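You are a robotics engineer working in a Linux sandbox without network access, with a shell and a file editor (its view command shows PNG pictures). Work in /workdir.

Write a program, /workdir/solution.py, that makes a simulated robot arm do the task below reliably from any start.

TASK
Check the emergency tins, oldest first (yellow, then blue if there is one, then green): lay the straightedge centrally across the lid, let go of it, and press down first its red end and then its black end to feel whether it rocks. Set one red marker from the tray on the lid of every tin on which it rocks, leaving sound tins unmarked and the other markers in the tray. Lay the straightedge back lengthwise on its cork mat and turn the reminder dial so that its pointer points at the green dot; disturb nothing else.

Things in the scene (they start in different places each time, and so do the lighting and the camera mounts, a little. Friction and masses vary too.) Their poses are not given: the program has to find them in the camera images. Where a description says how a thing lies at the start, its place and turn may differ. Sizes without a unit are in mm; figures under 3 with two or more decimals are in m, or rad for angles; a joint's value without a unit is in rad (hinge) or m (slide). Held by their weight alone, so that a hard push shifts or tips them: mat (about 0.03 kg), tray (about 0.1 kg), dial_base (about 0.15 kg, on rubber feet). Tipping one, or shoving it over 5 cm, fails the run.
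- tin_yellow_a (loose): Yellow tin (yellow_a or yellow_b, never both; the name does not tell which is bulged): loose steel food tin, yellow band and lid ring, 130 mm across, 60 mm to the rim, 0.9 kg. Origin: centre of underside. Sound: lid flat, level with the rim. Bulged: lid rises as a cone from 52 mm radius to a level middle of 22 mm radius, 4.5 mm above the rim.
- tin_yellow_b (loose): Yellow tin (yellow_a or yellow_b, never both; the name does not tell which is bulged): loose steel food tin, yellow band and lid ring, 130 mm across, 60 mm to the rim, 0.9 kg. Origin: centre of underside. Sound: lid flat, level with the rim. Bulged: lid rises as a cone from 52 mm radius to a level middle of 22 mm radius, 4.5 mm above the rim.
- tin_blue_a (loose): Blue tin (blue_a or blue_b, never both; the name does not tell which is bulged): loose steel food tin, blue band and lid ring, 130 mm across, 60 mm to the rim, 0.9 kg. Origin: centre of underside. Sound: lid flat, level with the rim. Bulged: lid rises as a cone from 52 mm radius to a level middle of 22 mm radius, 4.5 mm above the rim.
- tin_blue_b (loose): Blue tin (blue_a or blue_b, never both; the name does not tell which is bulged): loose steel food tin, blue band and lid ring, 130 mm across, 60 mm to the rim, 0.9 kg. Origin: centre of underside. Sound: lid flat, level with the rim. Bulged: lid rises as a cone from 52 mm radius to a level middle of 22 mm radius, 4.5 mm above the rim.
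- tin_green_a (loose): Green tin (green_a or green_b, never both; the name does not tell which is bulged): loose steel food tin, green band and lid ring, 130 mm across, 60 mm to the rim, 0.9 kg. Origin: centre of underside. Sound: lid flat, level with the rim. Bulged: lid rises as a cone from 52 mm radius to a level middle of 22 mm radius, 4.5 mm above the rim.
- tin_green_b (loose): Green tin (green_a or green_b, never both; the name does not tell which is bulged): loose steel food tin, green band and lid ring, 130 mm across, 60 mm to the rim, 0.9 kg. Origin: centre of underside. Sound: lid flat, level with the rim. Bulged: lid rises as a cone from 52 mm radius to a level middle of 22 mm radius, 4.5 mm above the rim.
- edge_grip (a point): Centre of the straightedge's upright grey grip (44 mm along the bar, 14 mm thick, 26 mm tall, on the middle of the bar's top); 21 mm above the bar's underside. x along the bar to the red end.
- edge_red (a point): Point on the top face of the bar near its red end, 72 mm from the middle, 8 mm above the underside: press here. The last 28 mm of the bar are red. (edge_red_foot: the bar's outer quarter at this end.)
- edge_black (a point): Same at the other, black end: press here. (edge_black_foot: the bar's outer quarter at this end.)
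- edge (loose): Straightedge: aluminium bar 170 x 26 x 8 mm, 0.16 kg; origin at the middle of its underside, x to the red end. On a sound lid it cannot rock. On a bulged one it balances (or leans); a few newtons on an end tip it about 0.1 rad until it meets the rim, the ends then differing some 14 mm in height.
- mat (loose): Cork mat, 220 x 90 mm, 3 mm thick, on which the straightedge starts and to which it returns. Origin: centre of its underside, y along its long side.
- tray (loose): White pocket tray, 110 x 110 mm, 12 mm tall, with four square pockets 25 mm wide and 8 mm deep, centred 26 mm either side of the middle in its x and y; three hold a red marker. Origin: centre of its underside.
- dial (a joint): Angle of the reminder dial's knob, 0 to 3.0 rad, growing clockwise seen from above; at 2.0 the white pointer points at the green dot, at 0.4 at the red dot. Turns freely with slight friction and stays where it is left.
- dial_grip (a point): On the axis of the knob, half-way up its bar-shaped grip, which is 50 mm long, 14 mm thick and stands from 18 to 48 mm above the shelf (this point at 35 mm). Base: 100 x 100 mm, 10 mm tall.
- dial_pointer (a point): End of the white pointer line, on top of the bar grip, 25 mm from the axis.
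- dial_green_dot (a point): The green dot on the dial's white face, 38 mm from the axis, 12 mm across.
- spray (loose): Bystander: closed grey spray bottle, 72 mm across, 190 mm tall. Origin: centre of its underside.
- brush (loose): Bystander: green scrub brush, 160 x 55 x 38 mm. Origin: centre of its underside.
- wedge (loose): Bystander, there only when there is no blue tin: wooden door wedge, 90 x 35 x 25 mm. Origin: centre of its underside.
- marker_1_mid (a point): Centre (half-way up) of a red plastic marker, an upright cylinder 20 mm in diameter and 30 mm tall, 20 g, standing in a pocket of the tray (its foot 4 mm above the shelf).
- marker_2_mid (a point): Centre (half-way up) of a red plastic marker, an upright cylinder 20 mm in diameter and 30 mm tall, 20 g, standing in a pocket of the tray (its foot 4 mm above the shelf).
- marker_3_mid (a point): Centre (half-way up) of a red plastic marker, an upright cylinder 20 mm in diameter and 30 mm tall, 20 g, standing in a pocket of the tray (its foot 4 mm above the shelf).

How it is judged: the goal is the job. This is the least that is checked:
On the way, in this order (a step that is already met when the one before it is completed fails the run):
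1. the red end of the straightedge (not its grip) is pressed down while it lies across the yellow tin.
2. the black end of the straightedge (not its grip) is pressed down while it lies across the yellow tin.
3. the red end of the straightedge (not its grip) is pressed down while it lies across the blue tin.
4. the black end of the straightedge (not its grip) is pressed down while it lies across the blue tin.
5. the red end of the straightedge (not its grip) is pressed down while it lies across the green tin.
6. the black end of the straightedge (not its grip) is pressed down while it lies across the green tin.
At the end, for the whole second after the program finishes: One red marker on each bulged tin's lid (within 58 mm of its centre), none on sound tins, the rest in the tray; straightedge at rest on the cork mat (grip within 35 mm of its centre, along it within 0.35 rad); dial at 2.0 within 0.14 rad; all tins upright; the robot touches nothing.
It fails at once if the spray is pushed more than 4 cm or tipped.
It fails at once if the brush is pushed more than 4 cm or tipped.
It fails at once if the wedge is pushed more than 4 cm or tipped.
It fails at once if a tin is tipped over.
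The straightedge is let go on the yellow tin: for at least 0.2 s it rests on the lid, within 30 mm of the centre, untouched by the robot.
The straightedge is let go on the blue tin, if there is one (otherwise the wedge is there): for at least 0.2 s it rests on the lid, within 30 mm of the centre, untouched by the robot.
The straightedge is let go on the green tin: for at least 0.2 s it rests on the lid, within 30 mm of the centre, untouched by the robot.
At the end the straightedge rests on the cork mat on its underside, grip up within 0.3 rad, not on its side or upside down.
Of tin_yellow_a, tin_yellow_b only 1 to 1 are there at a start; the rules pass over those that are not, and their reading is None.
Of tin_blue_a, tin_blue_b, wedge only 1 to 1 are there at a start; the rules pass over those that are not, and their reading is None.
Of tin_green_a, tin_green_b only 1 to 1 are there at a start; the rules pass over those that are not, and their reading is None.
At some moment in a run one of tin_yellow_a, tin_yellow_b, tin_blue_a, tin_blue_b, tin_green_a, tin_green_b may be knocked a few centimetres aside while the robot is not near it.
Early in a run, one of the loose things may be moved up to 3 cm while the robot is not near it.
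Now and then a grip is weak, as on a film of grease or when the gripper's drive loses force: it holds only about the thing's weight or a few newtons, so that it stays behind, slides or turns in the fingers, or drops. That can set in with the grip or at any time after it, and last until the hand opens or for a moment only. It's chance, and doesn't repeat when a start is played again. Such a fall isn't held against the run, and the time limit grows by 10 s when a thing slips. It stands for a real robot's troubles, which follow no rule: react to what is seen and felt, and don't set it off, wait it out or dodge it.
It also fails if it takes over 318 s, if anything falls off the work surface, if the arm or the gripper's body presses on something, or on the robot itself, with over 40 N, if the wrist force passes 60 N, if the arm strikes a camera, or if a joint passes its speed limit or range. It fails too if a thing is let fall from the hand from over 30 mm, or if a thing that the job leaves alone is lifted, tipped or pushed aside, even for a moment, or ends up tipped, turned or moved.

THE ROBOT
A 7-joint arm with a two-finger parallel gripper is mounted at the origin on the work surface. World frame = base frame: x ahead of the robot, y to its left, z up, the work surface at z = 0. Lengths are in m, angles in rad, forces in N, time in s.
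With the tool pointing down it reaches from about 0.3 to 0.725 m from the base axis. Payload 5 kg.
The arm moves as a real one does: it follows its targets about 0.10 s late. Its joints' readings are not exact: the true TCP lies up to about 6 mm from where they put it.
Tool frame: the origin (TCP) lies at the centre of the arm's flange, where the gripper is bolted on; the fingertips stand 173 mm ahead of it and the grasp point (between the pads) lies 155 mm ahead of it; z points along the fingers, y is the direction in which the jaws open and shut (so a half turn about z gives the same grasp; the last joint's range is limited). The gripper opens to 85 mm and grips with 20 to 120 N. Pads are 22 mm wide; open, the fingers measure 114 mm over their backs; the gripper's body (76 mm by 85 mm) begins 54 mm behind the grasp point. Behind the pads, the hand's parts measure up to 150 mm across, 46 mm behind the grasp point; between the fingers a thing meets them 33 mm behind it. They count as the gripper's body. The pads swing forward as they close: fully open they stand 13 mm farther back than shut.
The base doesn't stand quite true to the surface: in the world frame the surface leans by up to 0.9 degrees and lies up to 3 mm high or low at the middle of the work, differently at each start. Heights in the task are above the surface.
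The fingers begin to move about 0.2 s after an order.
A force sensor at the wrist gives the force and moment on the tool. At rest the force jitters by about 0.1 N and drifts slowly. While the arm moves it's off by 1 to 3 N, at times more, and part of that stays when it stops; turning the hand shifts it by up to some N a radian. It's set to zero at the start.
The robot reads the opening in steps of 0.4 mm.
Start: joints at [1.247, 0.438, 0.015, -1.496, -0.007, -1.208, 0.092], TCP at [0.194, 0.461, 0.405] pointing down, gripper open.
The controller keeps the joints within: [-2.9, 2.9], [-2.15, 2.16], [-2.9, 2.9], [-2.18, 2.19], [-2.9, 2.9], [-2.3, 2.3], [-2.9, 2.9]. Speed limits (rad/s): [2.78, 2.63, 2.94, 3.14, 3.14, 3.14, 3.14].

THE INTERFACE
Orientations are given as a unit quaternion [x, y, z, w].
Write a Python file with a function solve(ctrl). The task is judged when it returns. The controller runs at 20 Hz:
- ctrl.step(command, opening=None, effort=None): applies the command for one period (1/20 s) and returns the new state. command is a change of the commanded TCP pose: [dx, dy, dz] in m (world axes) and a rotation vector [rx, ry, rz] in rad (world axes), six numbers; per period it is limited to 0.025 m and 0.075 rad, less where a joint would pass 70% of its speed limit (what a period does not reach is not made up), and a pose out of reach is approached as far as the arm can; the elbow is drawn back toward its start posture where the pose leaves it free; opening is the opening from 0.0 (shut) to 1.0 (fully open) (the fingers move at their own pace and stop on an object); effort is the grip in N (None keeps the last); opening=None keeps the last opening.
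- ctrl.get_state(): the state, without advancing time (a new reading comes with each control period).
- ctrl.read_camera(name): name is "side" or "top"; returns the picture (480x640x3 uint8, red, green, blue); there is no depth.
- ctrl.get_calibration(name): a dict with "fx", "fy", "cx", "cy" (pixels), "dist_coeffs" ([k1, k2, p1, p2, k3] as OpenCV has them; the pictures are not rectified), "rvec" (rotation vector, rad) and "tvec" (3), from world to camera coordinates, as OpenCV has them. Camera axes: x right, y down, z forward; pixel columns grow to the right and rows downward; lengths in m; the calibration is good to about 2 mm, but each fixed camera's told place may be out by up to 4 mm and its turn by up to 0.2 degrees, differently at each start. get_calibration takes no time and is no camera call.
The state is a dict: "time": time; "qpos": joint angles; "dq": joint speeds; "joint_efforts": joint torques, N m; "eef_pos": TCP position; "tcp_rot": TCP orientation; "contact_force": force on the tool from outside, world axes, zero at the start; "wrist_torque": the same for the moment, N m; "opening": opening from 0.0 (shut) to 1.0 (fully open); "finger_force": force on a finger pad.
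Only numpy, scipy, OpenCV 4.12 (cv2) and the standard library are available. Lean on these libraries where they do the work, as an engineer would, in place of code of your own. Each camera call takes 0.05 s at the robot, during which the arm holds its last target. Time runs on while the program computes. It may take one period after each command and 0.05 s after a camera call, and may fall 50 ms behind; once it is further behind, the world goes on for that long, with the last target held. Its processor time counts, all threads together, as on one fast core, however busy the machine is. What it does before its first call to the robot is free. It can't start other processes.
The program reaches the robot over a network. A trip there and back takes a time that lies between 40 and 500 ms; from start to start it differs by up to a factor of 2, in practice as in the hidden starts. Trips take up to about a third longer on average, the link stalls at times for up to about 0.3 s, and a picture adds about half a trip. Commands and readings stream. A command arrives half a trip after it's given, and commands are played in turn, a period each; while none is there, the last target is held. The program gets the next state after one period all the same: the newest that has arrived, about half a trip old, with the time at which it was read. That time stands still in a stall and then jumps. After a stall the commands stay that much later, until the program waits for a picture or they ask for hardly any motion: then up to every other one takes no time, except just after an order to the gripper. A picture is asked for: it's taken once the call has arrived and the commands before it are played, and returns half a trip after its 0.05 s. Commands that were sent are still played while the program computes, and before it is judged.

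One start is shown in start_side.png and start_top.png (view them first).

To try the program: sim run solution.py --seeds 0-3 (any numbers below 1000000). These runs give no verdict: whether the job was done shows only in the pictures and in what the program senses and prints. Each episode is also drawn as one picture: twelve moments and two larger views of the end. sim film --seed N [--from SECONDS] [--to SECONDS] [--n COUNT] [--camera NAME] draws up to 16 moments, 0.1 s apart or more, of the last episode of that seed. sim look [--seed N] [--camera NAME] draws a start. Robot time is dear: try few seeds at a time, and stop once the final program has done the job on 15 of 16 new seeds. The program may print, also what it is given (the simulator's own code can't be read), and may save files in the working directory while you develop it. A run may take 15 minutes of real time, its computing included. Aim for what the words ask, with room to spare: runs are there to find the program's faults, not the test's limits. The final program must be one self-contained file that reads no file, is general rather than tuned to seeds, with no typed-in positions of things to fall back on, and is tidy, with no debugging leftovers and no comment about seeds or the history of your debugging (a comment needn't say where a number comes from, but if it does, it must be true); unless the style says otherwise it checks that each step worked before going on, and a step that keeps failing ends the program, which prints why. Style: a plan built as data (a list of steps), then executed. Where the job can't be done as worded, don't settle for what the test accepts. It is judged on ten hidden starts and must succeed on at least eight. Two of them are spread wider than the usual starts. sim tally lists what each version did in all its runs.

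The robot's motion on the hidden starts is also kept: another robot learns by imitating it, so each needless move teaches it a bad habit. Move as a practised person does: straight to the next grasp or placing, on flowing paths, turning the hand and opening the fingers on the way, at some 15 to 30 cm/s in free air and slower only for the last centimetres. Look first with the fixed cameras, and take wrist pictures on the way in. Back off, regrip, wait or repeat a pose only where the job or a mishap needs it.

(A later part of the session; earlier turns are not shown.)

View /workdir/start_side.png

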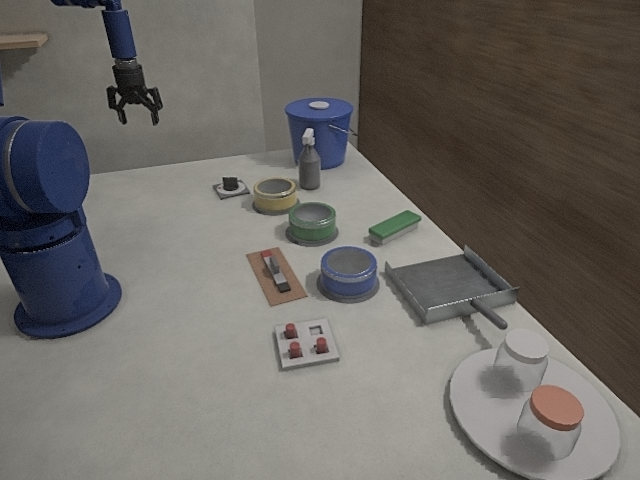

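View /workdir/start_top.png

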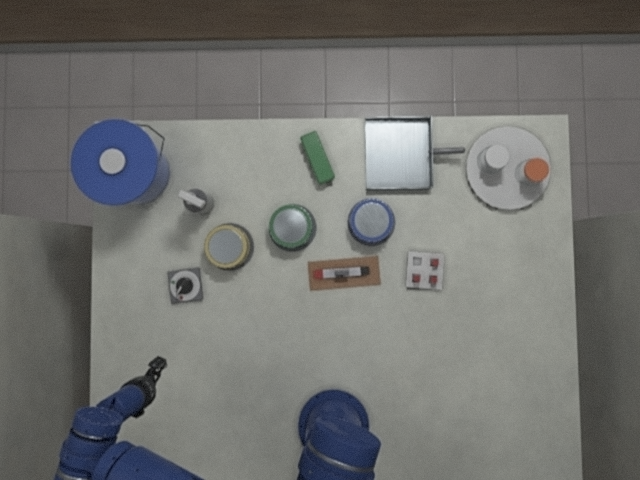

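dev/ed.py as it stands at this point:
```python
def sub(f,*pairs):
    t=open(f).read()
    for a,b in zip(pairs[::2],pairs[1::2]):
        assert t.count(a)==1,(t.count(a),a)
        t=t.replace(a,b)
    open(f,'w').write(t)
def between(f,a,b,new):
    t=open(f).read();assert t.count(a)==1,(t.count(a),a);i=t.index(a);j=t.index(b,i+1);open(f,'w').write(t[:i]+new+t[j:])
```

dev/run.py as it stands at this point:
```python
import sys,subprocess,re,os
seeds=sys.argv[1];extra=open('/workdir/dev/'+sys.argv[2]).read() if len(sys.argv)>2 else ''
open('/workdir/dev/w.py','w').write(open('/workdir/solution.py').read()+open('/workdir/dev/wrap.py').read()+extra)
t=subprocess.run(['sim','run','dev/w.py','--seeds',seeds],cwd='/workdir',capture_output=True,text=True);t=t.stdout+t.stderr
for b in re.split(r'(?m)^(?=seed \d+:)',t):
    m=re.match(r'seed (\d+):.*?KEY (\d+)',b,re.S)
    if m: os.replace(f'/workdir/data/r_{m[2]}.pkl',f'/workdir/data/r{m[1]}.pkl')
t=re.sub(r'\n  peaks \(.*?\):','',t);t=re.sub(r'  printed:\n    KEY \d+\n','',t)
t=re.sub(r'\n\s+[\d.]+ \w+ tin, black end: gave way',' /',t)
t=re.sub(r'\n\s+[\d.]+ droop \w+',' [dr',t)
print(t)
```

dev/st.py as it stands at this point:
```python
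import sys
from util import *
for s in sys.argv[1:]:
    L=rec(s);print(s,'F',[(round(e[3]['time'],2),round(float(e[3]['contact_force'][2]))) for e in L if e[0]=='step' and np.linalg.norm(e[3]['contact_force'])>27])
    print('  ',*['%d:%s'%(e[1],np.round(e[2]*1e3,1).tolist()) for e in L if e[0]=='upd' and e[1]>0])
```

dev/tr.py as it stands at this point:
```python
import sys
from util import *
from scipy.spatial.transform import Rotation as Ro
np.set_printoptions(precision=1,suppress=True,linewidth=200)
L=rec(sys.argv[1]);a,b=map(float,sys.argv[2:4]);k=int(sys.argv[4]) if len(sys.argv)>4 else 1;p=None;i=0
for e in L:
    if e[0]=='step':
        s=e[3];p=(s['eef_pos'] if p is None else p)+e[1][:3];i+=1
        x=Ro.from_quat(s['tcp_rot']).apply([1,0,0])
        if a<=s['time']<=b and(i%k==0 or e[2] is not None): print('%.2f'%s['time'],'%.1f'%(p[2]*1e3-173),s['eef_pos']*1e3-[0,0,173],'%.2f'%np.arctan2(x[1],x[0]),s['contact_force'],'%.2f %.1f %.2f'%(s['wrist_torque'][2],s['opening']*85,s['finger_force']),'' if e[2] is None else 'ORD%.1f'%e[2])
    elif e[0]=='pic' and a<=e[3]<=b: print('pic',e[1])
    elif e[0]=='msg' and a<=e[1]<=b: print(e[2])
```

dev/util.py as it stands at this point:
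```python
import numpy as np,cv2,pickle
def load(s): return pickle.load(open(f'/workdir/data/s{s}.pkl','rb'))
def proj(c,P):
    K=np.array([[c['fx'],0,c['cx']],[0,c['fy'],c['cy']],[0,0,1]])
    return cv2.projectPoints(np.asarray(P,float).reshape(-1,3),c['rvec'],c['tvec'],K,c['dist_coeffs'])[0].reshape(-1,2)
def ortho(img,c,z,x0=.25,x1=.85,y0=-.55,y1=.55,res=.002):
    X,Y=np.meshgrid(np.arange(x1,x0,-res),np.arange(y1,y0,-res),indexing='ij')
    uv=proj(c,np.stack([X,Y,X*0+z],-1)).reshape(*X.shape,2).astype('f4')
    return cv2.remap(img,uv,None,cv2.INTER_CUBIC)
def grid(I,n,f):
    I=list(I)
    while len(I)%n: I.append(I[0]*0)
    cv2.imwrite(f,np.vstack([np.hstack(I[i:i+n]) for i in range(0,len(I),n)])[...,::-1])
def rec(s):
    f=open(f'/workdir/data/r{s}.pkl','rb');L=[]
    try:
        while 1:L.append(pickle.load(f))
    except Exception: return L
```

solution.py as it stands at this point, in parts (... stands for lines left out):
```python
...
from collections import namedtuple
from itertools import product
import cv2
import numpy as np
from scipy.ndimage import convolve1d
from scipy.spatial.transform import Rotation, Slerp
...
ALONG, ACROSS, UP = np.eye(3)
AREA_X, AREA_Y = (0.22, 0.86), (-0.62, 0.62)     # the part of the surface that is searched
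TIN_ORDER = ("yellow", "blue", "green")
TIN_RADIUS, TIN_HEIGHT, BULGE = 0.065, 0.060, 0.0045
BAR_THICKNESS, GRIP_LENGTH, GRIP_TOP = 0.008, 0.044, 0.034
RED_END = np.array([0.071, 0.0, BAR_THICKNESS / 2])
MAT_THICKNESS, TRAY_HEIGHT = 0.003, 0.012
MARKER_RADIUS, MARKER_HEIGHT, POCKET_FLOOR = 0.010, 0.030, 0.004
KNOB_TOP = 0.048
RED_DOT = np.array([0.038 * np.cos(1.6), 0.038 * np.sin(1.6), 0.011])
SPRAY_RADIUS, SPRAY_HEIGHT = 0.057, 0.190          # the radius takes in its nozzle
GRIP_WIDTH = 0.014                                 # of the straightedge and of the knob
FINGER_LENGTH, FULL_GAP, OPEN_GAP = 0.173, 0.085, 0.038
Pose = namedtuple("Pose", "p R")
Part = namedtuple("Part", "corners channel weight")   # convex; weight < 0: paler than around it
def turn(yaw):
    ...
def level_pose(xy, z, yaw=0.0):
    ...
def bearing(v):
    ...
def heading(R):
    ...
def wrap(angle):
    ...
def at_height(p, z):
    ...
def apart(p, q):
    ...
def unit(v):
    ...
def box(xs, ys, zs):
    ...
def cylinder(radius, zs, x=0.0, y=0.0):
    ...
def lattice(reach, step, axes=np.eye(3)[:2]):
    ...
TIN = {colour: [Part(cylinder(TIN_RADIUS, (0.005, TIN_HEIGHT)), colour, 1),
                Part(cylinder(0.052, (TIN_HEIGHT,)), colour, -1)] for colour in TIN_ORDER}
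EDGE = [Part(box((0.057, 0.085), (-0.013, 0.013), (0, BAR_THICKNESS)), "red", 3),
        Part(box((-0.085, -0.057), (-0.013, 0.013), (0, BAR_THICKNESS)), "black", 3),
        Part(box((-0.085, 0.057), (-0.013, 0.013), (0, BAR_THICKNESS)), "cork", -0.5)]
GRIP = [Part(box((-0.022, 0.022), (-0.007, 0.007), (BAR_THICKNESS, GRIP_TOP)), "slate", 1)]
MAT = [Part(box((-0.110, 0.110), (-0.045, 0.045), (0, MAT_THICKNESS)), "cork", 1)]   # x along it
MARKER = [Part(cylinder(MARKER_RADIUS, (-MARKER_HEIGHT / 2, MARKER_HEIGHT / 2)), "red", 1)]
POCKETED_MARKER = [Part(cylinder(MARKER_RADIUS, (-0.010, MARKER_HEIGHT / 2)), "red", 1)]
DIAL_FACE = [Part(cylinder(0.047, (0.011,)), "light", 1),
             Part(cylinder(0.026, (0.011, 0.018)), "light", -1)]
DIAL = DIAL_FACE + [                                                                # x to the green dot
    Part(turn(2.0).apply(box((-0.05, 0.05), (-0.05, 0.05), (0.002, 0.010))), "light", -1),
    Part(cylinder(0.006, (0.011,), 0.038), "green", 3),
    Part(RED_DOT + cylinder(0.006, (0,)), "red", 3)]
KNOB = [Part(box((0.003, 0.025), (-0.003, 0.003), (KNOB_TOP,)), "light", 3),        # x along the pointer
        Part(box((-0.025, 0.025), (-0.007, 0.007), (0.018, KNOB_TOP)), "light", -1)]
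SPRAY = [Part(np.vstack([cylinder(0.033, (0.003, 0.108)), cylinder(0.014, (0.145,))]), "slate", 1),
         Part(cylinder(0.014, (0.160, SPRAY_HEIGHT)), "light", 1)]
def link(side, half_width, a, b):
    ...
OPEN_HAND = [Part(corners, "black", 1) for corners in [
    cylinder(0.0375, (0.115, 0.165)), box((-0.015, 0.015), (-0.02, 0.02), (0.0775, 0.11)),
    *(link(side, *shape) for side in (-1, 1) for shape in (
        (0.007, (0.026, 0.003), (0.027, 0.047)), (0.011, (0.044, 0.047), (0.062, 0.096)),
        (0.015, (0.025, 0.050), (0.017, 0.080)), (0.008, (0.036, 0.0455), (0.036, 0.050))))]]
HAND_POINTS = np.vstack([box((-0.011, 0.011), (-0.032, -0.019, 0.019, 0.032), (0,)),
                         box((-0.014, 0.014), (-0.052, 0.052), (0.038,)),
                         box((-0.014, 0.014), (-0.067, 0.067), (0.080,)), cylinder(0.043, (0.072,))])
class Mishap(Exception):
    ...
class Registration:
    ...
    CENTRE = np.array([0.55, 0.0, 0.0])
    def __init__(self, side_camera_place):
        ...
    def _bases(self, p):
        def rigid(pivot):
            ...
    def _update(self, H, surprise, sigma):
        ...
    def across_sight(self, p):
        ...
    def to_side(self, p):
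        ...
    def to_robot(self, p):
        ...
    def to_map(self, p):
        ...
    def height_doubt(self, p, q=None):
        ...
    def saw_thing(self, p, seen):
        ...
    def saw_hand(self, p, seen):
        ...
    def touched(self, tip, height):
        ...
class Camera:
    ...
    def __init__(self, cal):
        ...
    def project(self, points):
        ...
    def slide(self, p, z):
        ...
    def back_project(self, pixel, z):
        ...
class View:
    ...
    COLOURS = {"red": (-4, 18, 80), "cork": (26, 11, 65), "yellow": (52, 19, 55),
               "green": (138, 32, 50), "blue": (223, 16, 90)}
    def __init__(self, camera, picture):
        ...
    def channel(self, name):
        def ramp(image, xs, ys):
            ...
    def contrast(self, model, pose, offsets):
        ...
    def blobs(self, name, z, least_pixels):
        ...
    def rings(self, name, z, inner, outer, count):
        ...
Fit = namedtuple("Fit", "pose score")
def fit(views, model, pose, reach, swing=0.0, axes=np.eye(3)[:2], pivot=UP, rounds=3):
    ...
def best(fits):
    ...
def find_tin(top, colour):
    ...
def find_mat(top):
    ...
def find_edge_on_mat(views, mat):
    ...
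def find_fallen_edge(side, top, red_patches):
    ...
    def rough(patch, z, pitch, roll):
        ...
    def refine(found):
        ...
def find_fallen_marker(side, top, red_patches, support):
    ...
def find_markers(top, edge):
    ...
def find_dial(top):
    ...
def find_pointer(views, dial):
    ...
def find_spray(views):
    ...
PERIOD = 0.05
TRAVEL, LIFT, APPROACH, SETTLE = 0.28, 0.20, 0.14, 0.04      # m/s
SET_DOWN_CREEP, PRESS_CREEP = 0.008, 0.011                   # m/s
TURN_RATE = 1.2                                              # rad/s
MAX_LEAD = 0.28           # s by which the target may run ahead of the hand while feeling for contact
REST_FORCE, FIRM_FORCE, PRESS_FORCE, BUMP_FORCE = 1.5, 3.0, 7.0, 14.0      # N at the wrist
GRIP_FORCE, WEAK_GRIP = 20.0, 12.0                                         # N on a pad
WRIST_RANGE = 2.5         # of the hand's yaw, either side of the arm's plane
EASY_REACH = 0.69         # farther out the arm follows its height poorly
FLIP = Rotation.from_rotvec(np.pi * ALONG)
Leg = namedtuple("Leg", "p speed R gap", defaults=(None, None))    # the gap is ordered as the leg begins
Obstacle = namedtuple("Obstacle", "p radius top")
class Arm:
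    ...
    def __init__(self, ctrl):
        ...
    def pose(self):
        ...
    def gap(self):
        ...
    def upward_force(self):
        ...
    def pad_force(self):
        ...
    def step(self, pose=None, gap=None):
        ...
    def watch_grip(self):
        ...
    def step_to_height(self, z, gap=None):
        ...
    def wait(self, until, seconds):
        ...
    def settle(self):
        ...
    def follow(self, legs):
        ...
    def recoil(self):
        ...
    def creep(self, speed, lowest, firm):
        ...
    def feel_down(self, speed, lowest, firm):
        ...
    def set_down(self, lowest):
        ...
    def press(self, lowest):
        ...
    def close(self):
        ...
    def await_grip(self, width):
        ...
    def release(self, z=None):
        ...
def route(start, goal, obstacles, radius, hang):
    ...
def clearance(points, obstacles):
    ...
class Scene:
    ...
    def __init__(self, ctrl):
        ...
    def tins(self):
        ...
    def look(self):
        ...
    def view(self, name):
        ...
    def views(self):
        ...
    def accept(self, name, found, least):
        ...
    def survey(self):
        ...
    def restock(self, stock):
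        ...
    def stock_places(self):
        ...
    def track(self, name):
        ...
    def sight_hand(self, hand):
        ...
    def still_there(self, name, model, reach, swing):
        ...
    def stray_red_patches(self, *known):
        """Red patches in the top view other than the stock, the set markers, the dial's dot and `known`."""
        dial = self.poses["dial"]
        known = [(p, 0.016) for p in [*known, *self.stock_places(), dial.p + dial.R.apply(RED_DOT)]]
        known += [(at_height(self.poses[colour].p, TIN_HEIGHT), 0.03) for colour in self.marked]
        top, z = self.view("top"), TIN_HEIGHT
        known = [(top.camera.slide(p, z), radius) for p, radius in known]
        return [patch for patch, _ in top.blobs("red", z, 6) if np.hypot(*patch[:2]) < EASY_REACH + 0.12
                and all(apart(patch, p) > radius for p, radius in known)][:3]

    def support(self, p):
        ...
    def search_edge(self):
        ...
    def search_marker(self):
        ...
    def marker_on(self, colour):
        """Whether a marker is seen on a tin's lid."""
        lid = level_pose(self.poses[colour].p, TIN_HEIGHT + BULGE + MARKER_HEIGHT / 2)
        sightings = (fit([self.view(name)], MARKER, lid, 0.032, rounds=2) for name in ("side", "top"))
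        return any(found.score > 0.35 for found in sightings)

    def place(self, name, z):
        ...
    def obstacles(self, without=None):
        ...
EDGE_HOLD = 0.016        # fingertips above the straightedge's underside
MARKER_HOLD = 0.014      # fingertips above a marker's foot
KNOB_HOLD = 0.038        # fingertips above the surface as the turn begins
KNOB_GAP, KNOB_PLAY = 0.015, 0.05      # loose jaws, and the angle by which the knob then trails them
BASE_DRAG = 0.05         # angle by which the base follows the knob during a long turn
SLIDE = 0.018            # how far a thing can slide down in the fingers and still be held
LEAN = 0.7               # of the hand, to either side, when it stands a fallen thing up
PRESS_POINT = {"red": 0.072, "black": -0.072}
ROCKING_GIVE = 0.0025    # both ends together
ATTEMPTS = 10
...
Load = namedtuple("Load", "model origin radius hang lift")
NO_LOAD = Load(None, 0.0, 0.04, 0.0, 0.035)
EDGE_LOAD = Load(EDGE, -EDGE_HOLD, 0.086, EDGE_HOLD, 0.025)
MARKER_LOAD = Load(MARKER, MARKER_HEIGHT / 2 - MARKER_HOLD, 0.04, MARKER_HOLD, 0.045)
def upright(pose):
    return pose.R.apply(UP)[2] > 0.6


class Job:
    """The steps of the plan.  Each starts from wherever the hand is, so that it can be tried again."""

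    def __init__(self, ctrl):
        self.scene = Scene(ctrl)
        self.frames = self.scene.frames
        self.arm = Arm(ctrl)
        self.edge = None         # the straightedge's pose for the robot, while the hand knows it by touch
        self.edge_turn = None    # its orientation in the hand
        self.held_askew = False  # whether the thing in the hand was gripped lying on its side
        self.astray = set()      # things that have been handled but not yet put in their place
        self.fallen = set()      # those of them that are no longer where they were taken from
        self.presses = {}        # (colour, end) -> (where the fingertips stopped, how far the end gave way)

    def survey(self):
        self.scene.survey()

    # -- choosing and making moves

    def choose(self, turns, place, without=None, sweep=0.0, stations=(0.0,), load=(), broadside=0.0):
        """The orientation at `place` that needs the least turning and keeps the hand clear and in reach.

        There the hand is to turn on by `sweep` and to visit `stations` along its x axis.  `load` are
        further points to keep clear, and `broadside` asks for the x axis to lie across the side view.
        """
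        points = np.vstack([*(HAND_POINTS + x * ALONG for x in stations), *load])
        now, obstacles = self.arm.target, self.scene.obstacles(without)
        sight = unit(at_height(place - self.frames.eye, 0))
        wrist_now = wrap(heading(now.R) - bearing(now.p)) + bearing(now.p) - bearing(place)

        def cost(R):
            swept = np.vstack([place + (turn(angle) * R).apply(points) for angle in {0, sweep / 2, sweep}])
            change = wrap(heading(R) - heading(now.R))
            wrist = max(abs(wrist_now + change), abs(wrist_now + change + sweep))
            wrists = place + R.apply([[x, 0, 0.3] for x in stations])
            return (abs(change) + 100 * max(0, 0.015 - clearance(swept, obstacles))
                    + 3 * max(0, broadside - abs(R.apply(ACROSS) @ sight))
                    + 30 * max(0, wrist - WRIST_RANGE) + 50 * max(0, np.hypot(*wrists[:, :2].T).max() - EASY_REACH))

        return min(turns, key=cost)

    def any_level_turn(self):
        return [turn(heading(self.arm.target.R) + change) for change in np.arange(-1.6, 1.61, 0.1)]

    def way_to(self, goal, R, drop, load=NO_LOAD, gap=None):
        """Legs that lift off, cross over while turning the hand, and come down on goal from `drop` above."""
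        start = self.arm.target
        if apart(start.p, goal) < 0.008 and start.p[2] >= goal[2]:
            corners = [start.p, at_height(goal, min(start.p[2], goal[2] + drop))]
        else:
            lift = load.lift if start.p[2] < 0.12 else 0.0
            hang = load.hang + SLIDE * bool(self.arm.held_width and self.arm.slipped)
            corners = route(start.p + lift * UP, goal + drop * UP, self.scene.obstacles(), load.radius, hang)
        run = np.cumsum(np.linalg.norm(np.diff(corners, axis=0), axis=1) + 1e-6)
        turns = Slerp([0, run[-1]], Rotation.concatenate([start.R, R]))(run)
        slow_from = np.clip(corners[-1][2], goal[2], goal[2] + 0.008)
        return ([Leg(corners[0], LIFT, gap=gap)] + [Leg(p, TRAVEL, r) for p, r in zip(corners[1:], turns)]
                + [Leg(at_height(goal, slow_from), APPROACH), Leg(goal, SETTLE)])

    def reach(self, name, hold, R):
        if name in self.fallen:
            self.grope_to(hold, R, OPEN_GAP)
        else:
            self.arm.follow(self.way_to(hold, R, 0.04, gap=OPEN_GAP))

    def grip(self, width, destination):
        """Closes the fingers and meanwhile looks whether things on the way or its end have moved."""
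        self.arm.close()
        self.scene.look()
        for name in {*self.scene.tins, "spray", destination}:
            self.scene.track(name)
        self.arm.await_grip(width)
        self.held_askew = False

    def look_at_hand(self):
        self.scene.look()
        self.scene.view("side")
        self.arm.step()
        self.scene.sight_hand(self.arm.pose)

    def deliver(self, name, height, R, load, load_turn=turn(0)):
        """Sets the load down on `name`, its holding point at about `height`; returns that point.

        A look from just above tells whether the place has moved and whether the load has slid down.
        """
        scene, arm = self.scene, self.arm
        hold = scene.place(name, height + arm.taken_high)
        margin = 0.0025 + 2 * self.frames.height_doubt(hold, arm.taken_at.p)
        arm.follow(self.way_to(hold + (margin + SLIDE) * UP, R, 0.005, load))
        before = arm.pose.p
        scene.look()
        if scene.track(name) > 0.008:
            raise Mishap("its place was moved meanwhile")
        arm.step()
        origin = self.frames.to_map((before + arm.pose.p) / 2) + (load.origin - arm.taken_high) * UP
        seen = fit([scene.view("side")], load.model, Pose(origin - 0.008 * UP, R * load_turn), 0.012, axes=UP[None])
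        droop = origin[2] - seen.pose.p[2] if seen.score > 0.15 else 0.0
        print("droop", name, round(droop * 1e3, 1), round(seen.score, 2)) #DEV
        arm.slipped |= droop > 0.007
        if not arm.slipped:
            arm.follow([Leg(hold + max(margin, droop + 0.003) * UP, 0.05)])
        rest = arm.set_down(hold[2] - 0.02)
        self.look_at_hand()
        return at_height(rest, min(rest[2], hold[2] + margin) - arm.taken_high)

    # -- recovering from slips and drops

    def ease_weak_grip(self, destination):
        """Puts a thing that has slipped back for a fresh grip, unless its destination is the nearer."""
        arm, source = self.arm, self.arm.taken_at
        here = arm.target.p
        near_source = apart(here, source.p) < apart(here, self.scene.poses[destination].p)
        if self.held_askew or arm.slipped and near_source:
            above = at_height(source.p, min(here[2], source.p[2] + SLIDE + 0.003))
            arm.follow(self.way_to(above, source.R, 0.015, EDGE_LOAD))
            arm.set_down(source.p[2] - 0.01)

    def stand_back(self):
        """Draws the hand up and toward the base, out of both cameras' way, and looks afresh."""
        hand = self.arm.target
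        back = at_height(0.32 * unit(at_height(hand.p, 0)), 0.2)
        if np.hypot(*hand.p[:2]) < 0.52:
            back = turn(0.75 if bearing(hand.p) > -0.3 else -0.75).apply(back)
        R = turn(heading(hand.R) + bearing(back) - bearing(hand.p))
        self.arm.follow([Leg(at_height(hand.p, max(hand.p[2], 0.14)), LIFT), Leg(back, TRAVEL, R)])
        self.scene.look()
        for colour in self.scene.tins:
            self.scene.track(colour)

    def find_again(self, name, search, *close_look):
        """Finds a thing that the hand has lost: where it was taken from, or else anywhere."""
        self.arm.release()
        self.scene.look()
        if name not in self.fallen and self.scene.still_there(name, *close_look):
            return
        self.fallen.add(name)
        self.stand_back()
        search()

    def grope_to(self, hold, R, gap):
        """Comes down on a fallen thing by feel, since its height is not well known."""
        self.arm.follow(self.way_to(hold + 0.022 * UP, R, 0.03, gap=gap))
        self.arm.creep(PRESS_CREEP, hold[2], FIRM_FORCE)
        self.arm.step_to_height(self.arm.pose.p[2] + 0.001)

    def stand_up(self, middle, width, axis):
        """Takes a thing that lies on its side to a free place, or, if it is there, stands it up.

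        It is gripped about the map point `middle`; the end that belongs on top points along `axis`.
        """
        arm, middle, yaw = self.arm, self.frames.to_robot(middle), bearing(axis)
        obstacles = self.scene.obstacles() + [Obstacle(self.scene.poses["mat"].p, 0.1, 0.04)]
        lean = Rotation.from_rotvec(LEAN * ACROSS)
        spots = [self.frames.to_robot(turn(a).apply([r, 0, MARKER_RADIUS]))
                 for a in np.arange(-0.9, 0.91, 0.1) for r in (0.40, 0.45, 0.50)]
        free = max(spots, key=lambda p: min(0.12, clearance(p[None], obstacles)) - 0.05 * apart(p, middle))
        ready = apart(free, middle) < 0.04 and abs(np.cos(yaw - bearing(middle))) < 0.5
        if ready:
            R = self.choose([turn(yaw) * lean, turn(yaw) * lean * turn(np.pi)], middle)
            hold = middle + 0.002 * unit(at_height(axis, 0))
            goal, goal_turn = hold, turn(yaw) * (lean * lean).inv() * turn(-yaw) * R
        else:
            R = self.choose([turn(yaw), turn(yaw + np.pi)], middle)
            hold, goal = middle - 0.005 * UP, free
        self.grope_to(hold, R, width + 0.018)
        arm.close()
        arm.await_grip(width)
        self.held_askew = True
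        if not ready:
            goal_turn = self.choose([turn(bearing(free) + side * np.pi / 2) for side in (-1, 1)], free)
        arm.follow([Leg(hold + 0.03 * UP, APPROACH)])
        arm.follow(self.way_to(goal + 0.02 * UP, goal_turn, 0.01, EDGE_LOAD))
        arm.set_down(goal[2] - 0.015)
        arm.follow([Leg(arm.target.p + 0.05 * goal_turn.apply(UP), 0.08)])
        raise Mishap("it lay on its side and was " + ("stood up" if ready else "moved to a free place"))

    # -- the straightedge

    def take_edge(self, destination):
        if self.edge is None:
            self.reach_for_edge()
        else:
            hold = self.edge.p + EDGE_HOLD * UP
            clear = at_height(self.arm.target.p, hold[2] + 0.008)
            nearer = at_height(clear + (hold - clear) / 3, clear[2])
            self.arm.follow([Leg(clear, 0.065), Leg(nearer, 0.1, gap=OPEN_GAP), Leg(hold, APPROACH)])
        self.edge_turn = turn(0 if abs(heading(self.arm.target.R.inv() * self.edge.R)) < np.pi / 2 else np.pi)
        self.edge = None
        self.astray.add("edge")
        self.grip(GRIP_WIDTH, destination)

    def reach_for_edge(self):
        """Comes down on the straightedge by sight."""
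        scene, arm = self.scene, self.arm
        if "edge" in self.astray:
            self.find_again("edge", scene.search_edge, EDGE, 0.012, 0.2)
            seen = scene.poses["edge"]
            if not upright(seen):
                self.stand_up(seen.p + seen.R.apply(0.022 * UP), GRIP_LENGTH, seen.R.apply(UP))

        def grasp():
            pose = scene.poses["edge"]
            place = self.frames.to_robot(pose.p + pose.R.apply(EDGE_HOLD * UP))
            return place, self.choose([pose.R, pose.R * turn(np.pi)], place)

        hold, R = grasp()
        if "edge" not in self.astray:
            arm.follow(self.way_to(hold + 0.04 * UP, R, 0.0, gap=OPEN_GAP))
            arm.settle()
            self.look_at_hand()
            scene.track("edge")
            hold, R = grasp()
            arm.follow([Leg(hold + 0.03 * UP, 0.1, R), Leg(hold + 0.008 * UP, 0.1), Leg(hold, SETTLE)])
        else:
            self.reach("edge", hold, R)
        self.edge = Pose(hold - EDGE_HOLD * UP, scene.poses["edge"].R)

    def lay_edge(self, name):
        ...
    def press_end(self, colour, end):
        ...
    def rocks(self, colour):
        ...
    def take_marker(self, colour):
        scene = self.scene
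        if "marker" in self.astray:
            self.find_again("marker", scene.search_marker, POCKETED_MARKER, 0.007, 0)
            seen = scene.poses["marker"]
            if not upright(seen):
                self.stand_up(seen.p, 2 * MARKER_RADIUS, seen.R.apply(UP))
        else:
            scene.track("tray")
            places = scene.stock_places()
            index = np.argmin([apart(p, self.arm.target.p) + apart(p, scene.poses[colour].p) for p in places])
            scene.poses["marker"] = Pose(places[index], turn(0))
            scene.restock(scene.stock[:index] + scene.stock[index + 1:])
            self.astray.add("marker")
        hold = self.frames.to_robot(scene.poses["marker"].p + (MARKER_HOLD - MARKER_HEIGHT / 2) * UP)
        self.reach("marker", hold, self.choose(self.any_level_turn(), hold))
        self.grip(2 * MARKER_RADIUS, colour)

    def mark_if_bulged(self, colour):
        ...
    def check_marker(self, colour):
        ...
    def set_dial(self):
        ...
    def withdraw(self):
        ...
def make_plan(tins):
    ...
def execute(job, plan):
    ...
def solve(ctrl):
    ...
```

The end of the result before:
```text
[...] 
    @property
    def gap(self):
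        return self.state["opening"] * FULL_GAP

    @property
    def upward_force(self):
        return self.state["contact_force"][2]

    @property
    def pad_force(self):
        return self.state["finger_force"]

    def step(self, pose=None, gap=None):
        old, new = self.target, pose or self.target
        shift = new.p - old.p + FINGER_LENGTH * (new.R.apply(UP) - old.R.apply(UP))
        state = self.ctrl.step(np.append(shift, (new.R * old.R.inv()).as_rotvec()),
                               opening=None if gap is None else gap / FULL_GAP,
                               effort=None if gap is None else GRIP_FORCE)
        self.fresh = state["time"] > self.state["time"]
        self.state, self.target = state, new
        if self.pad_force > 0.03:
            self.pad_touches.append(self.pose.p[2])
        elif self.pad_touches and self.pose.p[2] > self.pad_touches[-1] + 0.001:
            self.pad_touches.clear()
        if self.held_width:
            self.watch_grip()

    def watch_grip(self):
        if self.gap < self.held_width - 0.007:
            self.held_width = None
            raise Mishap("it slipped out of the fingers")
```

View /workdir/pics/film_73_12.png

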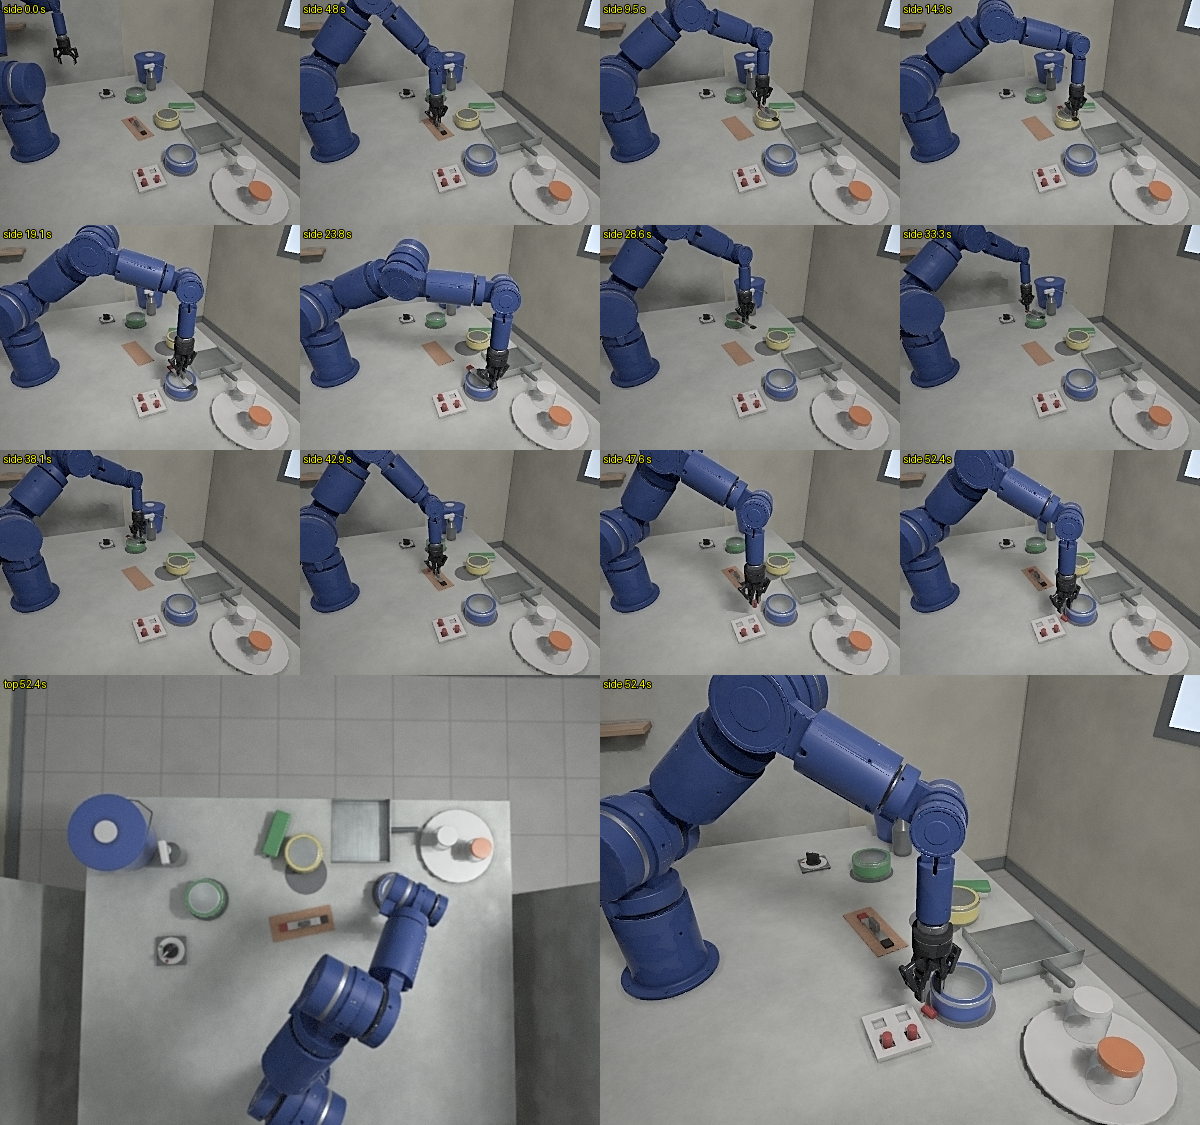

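```bash
cd /workdir/dev; python3 - <<'E'
from ed import *
F='../solution.py'
between(F,'    def grope_to(','    # -- the straightedge','''    def grope_to(self, hold, R, gap):
        """Comes down on a fallen thing by feel, from above whatever may be in the way."""
        obstacles = self.scene.obstacles()
        tight = [h for h in np.arange(0, 0.1, 0.005)
                 if clearance(hold + h * UP + R.apply(HAND_POINTS), obstacles) < 0.006]
        self.arm.follow(self.way_to(hold + (max(tight + [0.015]) + 0.007) * UP, R, 0.03, gap=gap))
        self.arm.creep(PRESS_CREEP, hold[2], FIRM_FORCE)
        self.arm.step_to_height(self.arm.pose.p[2] + 0.001)

    def shift_fallen(self, grasp, width, goal):
        """Grips a thing that lies on its side with the hand at `grasp`, and sets it down at `goal`."""
        arm = self.arm
        self.grope_to(*grasp, width + 0.016)
        arm.close()
        arm.await_grip(width)
        self.held_askew = True
        arm.follow([Leg(grasp.p + 0.03 * UP, APPROACH)])
        arm.follow(self.way_to(goal.p + 0.015 * UP, goal.R, 0.015, EDGE_LOAD))
        arm.set_down(goal.p[2] - 0.015)
        arm.follow([Leg(arm.target.p + 0.05 * goal.R.apply(UP), 0.08)])

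    def stand_up(self, middle, axis, width, length=None):
        """Takes a thing that lies on its side to a free place, or, once it is there, stands it up.

        It is gripped about the map point `middle`, across its `width` or, if given, its `length`.
        The end that belongs on top points along `axis`.
        """
        middle, yaw = self.frames.to_robot(middle), bearing(axis)
        obstacles = self.scene.obstacles() + [Obstacle(self.scene.poses["mat"].p, 0.1, GRIP_TOP)]
        spots = [self.frames.to_robot(turn(angle).apply([radius, 0, MARKER_RADIUS]))
                 for angle in np.arange(-0.9, 0.91, 0.1) for radius in (0.40, 0.45, 0.50)]
        free = max(spots, key=lambda p: min(0.12, clearance(p[None], obstacles)) - 0.05 * apart(p, middle))
        if apart(free, middle) < 0.04 and abs(np.cos(yaw - bearing(middle))) < 0.5:
            lean = Rotation.from_rotvec(LEAN * turn(yaw).apply(ACROSS))
            R = self.choose([lean * turn(yaw), lean * turn(yaw + np.pi)], middle)
            hold = middle + 0.002 * axis
            self.shift_fallen(Pose(hold, R), width, Pose(hold, (lean * lean).inv() * R))
            raise Mishap("it lay on its side and was stood up")
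        sides = (0, np.pi, np.pi / 2, -np.pi / 2) if length else (0, np.pi)
        hold = middle - 0.005 * UP
        R = self.choose([turn(yaw + side + skew) for side in sides for skew in (0, -0.25, 0.25)], hold)
        endwise = abs(R.apply(ALONG) @ axis) < 0.5
        goal_yaw = bearing(free) + (0 if endwise else np.pi / 2)
        goal = Pose(free, self.choose([turn(goal_yaw), turn(goal_yaw + np.pi)], free))
        self.shift_fallen(Pose(hold, R), length if endwise else width, goal)
        raise Mishap("it lay on its side and was moved to a free place")

''')
sub(F,'GRIP_LENGTH, seen.R.apply(UP))','seen.R.apply(UP), GRIP_LENGTH)','2 * MARKER_RADIUS, seen.R.apply(UP))','seen.R.apply(UP), 2 * MARKER_RADIUS, MARKER_HEIGHT)',
'MARKER, lid, 0.032, rounds=2)','MARKER, lid, 0.04, rounds=2)','any(found.score > 0.35 for','any(found.score > 0.35 and apart(found.pose.p, lid.p) < 0.048 for',
'TIN_HEIGHT), 0.03) for colour','TIN_HEIGHT), 0.045) for colour')
E
python3 run.py 12 inj2.py; python3 run.py 15-16 inj2.py;python3 st.py 12 15 16| grep F
```

View /workdir/dev/m.png

```text
seed 12: ran (137.96 s, 0.89 s of it while the program computed) {'wrist_N': 21.31, 'joint_speed': 0.53} [dr 0.4 0.5
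    11.2 yellow tin, red end: gave way 0.0 mm / 0.0 mm
    15.4 lay_edge blue: the grip went weak [dr 2.2 0.42
    26.7 blue tin, red end: gave way 3.8 mm / 4.9 mm
    30.8 yellow: moved by 69 mm [dr -0.9 0.46
    39.1 green tin, red end: gave way 4.4 mm / 4.0 mm [dr 3.6 0.58
    52.0 INJECT
    52.5 mark_if_bulged blue: the grip went weak
    52.6 mark_if_bulged blue: it slipped out of the fingers
    54.9 found marker 0.92 [ 536.4 -352.9   11.5] [   0.   -0. -100.] [ 14.8 -98.9   0. ]
    80.1 mark_if_bulged blue: it lay on its side and was moved to a free place
    81.9 found marker 0.87 [ 330.  -229.2   11.5] [   0.    0. -100.] [75.  66.1  0. ]
    103.2 mark_if_bulged blue: it lay on its side and was stood up
    105.7 found marker 0.9 [ 330.7 -226.4   16.5] [100.   0.   0.] [  0.   0. 100.] [dr 5.3 0.29 [dr 2.7 0.92
    131.8 dial err -0.017 0.81
    133.3 Done. Marked: blue, green
    136.3 END edge 0.78 off 8 ang 0.00 | dial ptr 0.07 hand 0.05 base moved [ 0.  -2.2] -0.10 | y(69) b(0)[ 2.  -2.6] g(1)[-1.2 -1.5] tray 1
seed 12 drawn, picture: /workdir/pics/film_74_12.png
1 run

seed 15: ran (95.92 s, 0.49 s of it while the program computed) {'wrist_N': 23.93, 'joint_speed': 0.69} [dr 3.6 0.53
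    12.2 yellow tin, red end: gave way 3.9 mm / 4.3 mm [dr 1.8 0.6
    23.8 green tin, red end: gave way 0.0 mm / 0.0 mm [dr -1.3 0.49
    36.5 INJECT
    37.0 mark_if_bulged yellow: the grip went weak
    37.1 mark_if_bulged yellow: it slipped out of the fingers
    39.1 green: moved by 69 mm
    39.1 found marker 0.88 [550.6 101.2  11.5] [   0.    0. -100.] [99.7  7.8  0. ]
    54.0 mark_if_bulged yellow: it lay on its side and was moved to a free place
    56.0 found marker 0.89 [480.4 145.4  11.5] [   0.   -0. -100.] [ 18.1 -98.4   0. ]
    70.5 mark_if_bulged yellow: it lay on its side and was stood up
    73.0 found marker 0.9 [479.6 142.5  16.5] [100.   0.   0.] [  0.   0. 100.] [dr 6.7 0.62
    89.1 dial err -0.05 1.56
    90.8 Done. Marked: yellow
    94.3 END edge 0.74 off 1 ang 0.00 | dial ptr 0.00 hand 0.03 base moved [-0.9 -1.8] -0.08 | y(1)[ 0.7 -3. ] g(69) tray 2
seed 16: stopped at 13.97 s: the force at the wrist passed 60 N (13.97 s, 2.04 s of it while the program computed) {'wrist_N': 61.18, 'joint_speed': 0.32}
    6.3 INJECT
    6.8 lay_edge yellow: the grip went weak
    6.9 lay_edge yellow: it slipped out of the fingers
    8.7 found edge 0.39 [582.1 176.1  17.4] [-99.  -13.8   0. ] [ 13.6 -97.5 -17.8]
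seed 15 drawn, picture: /workdir/pics/film_76_15.png
seed 16 drawn, picture: /workdir/pics/film_76_16.png
2 run

12 F []
15 F []
16 F [(13.89, 42)]
```

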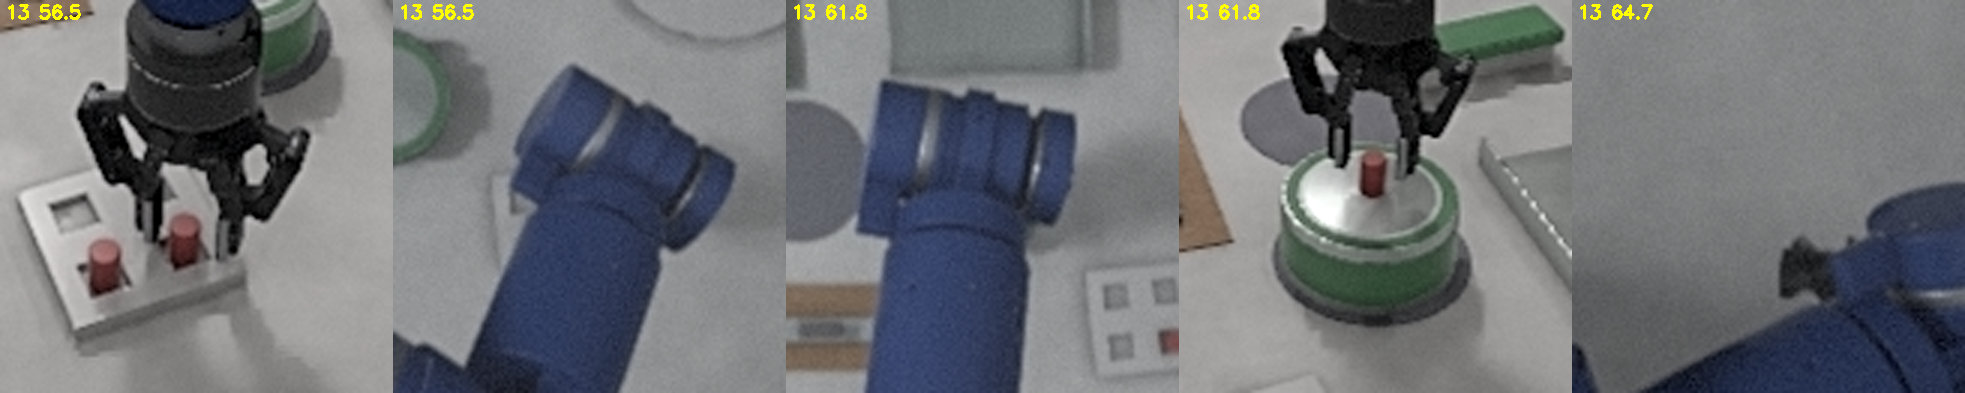

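```bash
cd /workdir/dev; python3 tr.py 16 12.6 14 2|tr -s ' '; cat > fe.py <<'E'
import sys;sys.path.insert(0,'..')
from util import *
from solution import *
L=rec(sys.argv[1]);T=float(sys.argv[2]);P=[e for e in L if e[0]=='pic']
class C:
    t=0
    def get_calibration(s,n):return L[0][1][n]
    def read_camera(s,n):return [e[2] for e in P if e[1]==n and e[3]<=s.t][-1]
c=C();sc=Scene(c);sc.survey();c.t=T;sc.look();sc.search_edge();f=sc.poses['edge'];I=[];print(f.p,f.R.as_euler('xyz'))
for v in sc.views():
    u=np.round(v.camera.project(f.p));im=cv2.resize(cv2.getRectSubPix(v.rgb,(111,111),tuple(u)),(666,666),interpolation=2);I.append(im.copy())
    for Q in EDGE+GRIP: cv2.polylines(im,[cv2.convexHull(((v.camera.project(v.camera.from_map(f.p)+f.R.apply(Q.corners))-u+55.5)*6).astype('i4'))],True,(255,0,255))
    I.append(im)
grid(I,2,'m.png')
E
python3 fe.py 16 9
```

View /workdir/dev/m.png

```text
12.69 32.1 [587.6 155.5 33.9] 1.46 [-0. -0.2 -0.2] -0.01 60.0 0.00 
12.79 31.0 [587.7 155.6 33.4] 1.46 [ 0.1 -0.3 -0.2] -0.02 60.0 0.00 
12.89 30.2 [587.7 155.7 32.8] 1.46 [-0.3 0.2 -0.1] -0.01 60.0 0.00 
12.99 29.6 [587.8 155.8 32.3] 1.46 [ 0.1 -0. 0.2] -0.01 60.0 0.00 
13.09 28.9 [587.7 155.8 31.3] 1.46 [-0.4 -0.2 -0.2] 0.01 60.0 0.00 
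13.19 27.9 [587.6 155.7 30. ] 1.46 [ 0.2 -0.5 0.4] 0.01 60.0 0.00 
13.29 26.8 [587.6 155.7 29. ] 1.46 [ 0. -0. -0.1] 0.01 60.0 0.00 
13.39 25.8 [587.6 155.7 28. ] 1.46 [-0.1 -0.1 0.1] 0.00 60.0 0.00 
13.49 24.7 [587.6 155.7 26.9] 1.46 [ 0.2 -0.1 2.8] -0.01 60.0 1.22 
13.59 27.5 [587.6 155.7 26.2] 1.46 [-1.3 0.3 12.9] 0.01 60.0 5.94 
13.64 28.5 [587.7 155.7 26. ] 1.46 [-2.2 0.5 16.4] 0.02 60.0 7.77 ORD0.0
13.69 28.5 [587.7 155.8 25.9] 1.46 [-2.6 0.2 17.2] 0.01 60.0 8.17 
13.79 29.1 [587.9 155.8 25.8] 1.46 [-4.5 -0.5 19.2] 0.08 60.0 9.25 
13.89 29.7 [588. 155.9 25.8] 1.46 [-12. 0.1 41.5] 0.13 56.7 19.86 
[0.58210362 0.17611571 0.01737965] [-1.75        0.         -3.00318531]
```

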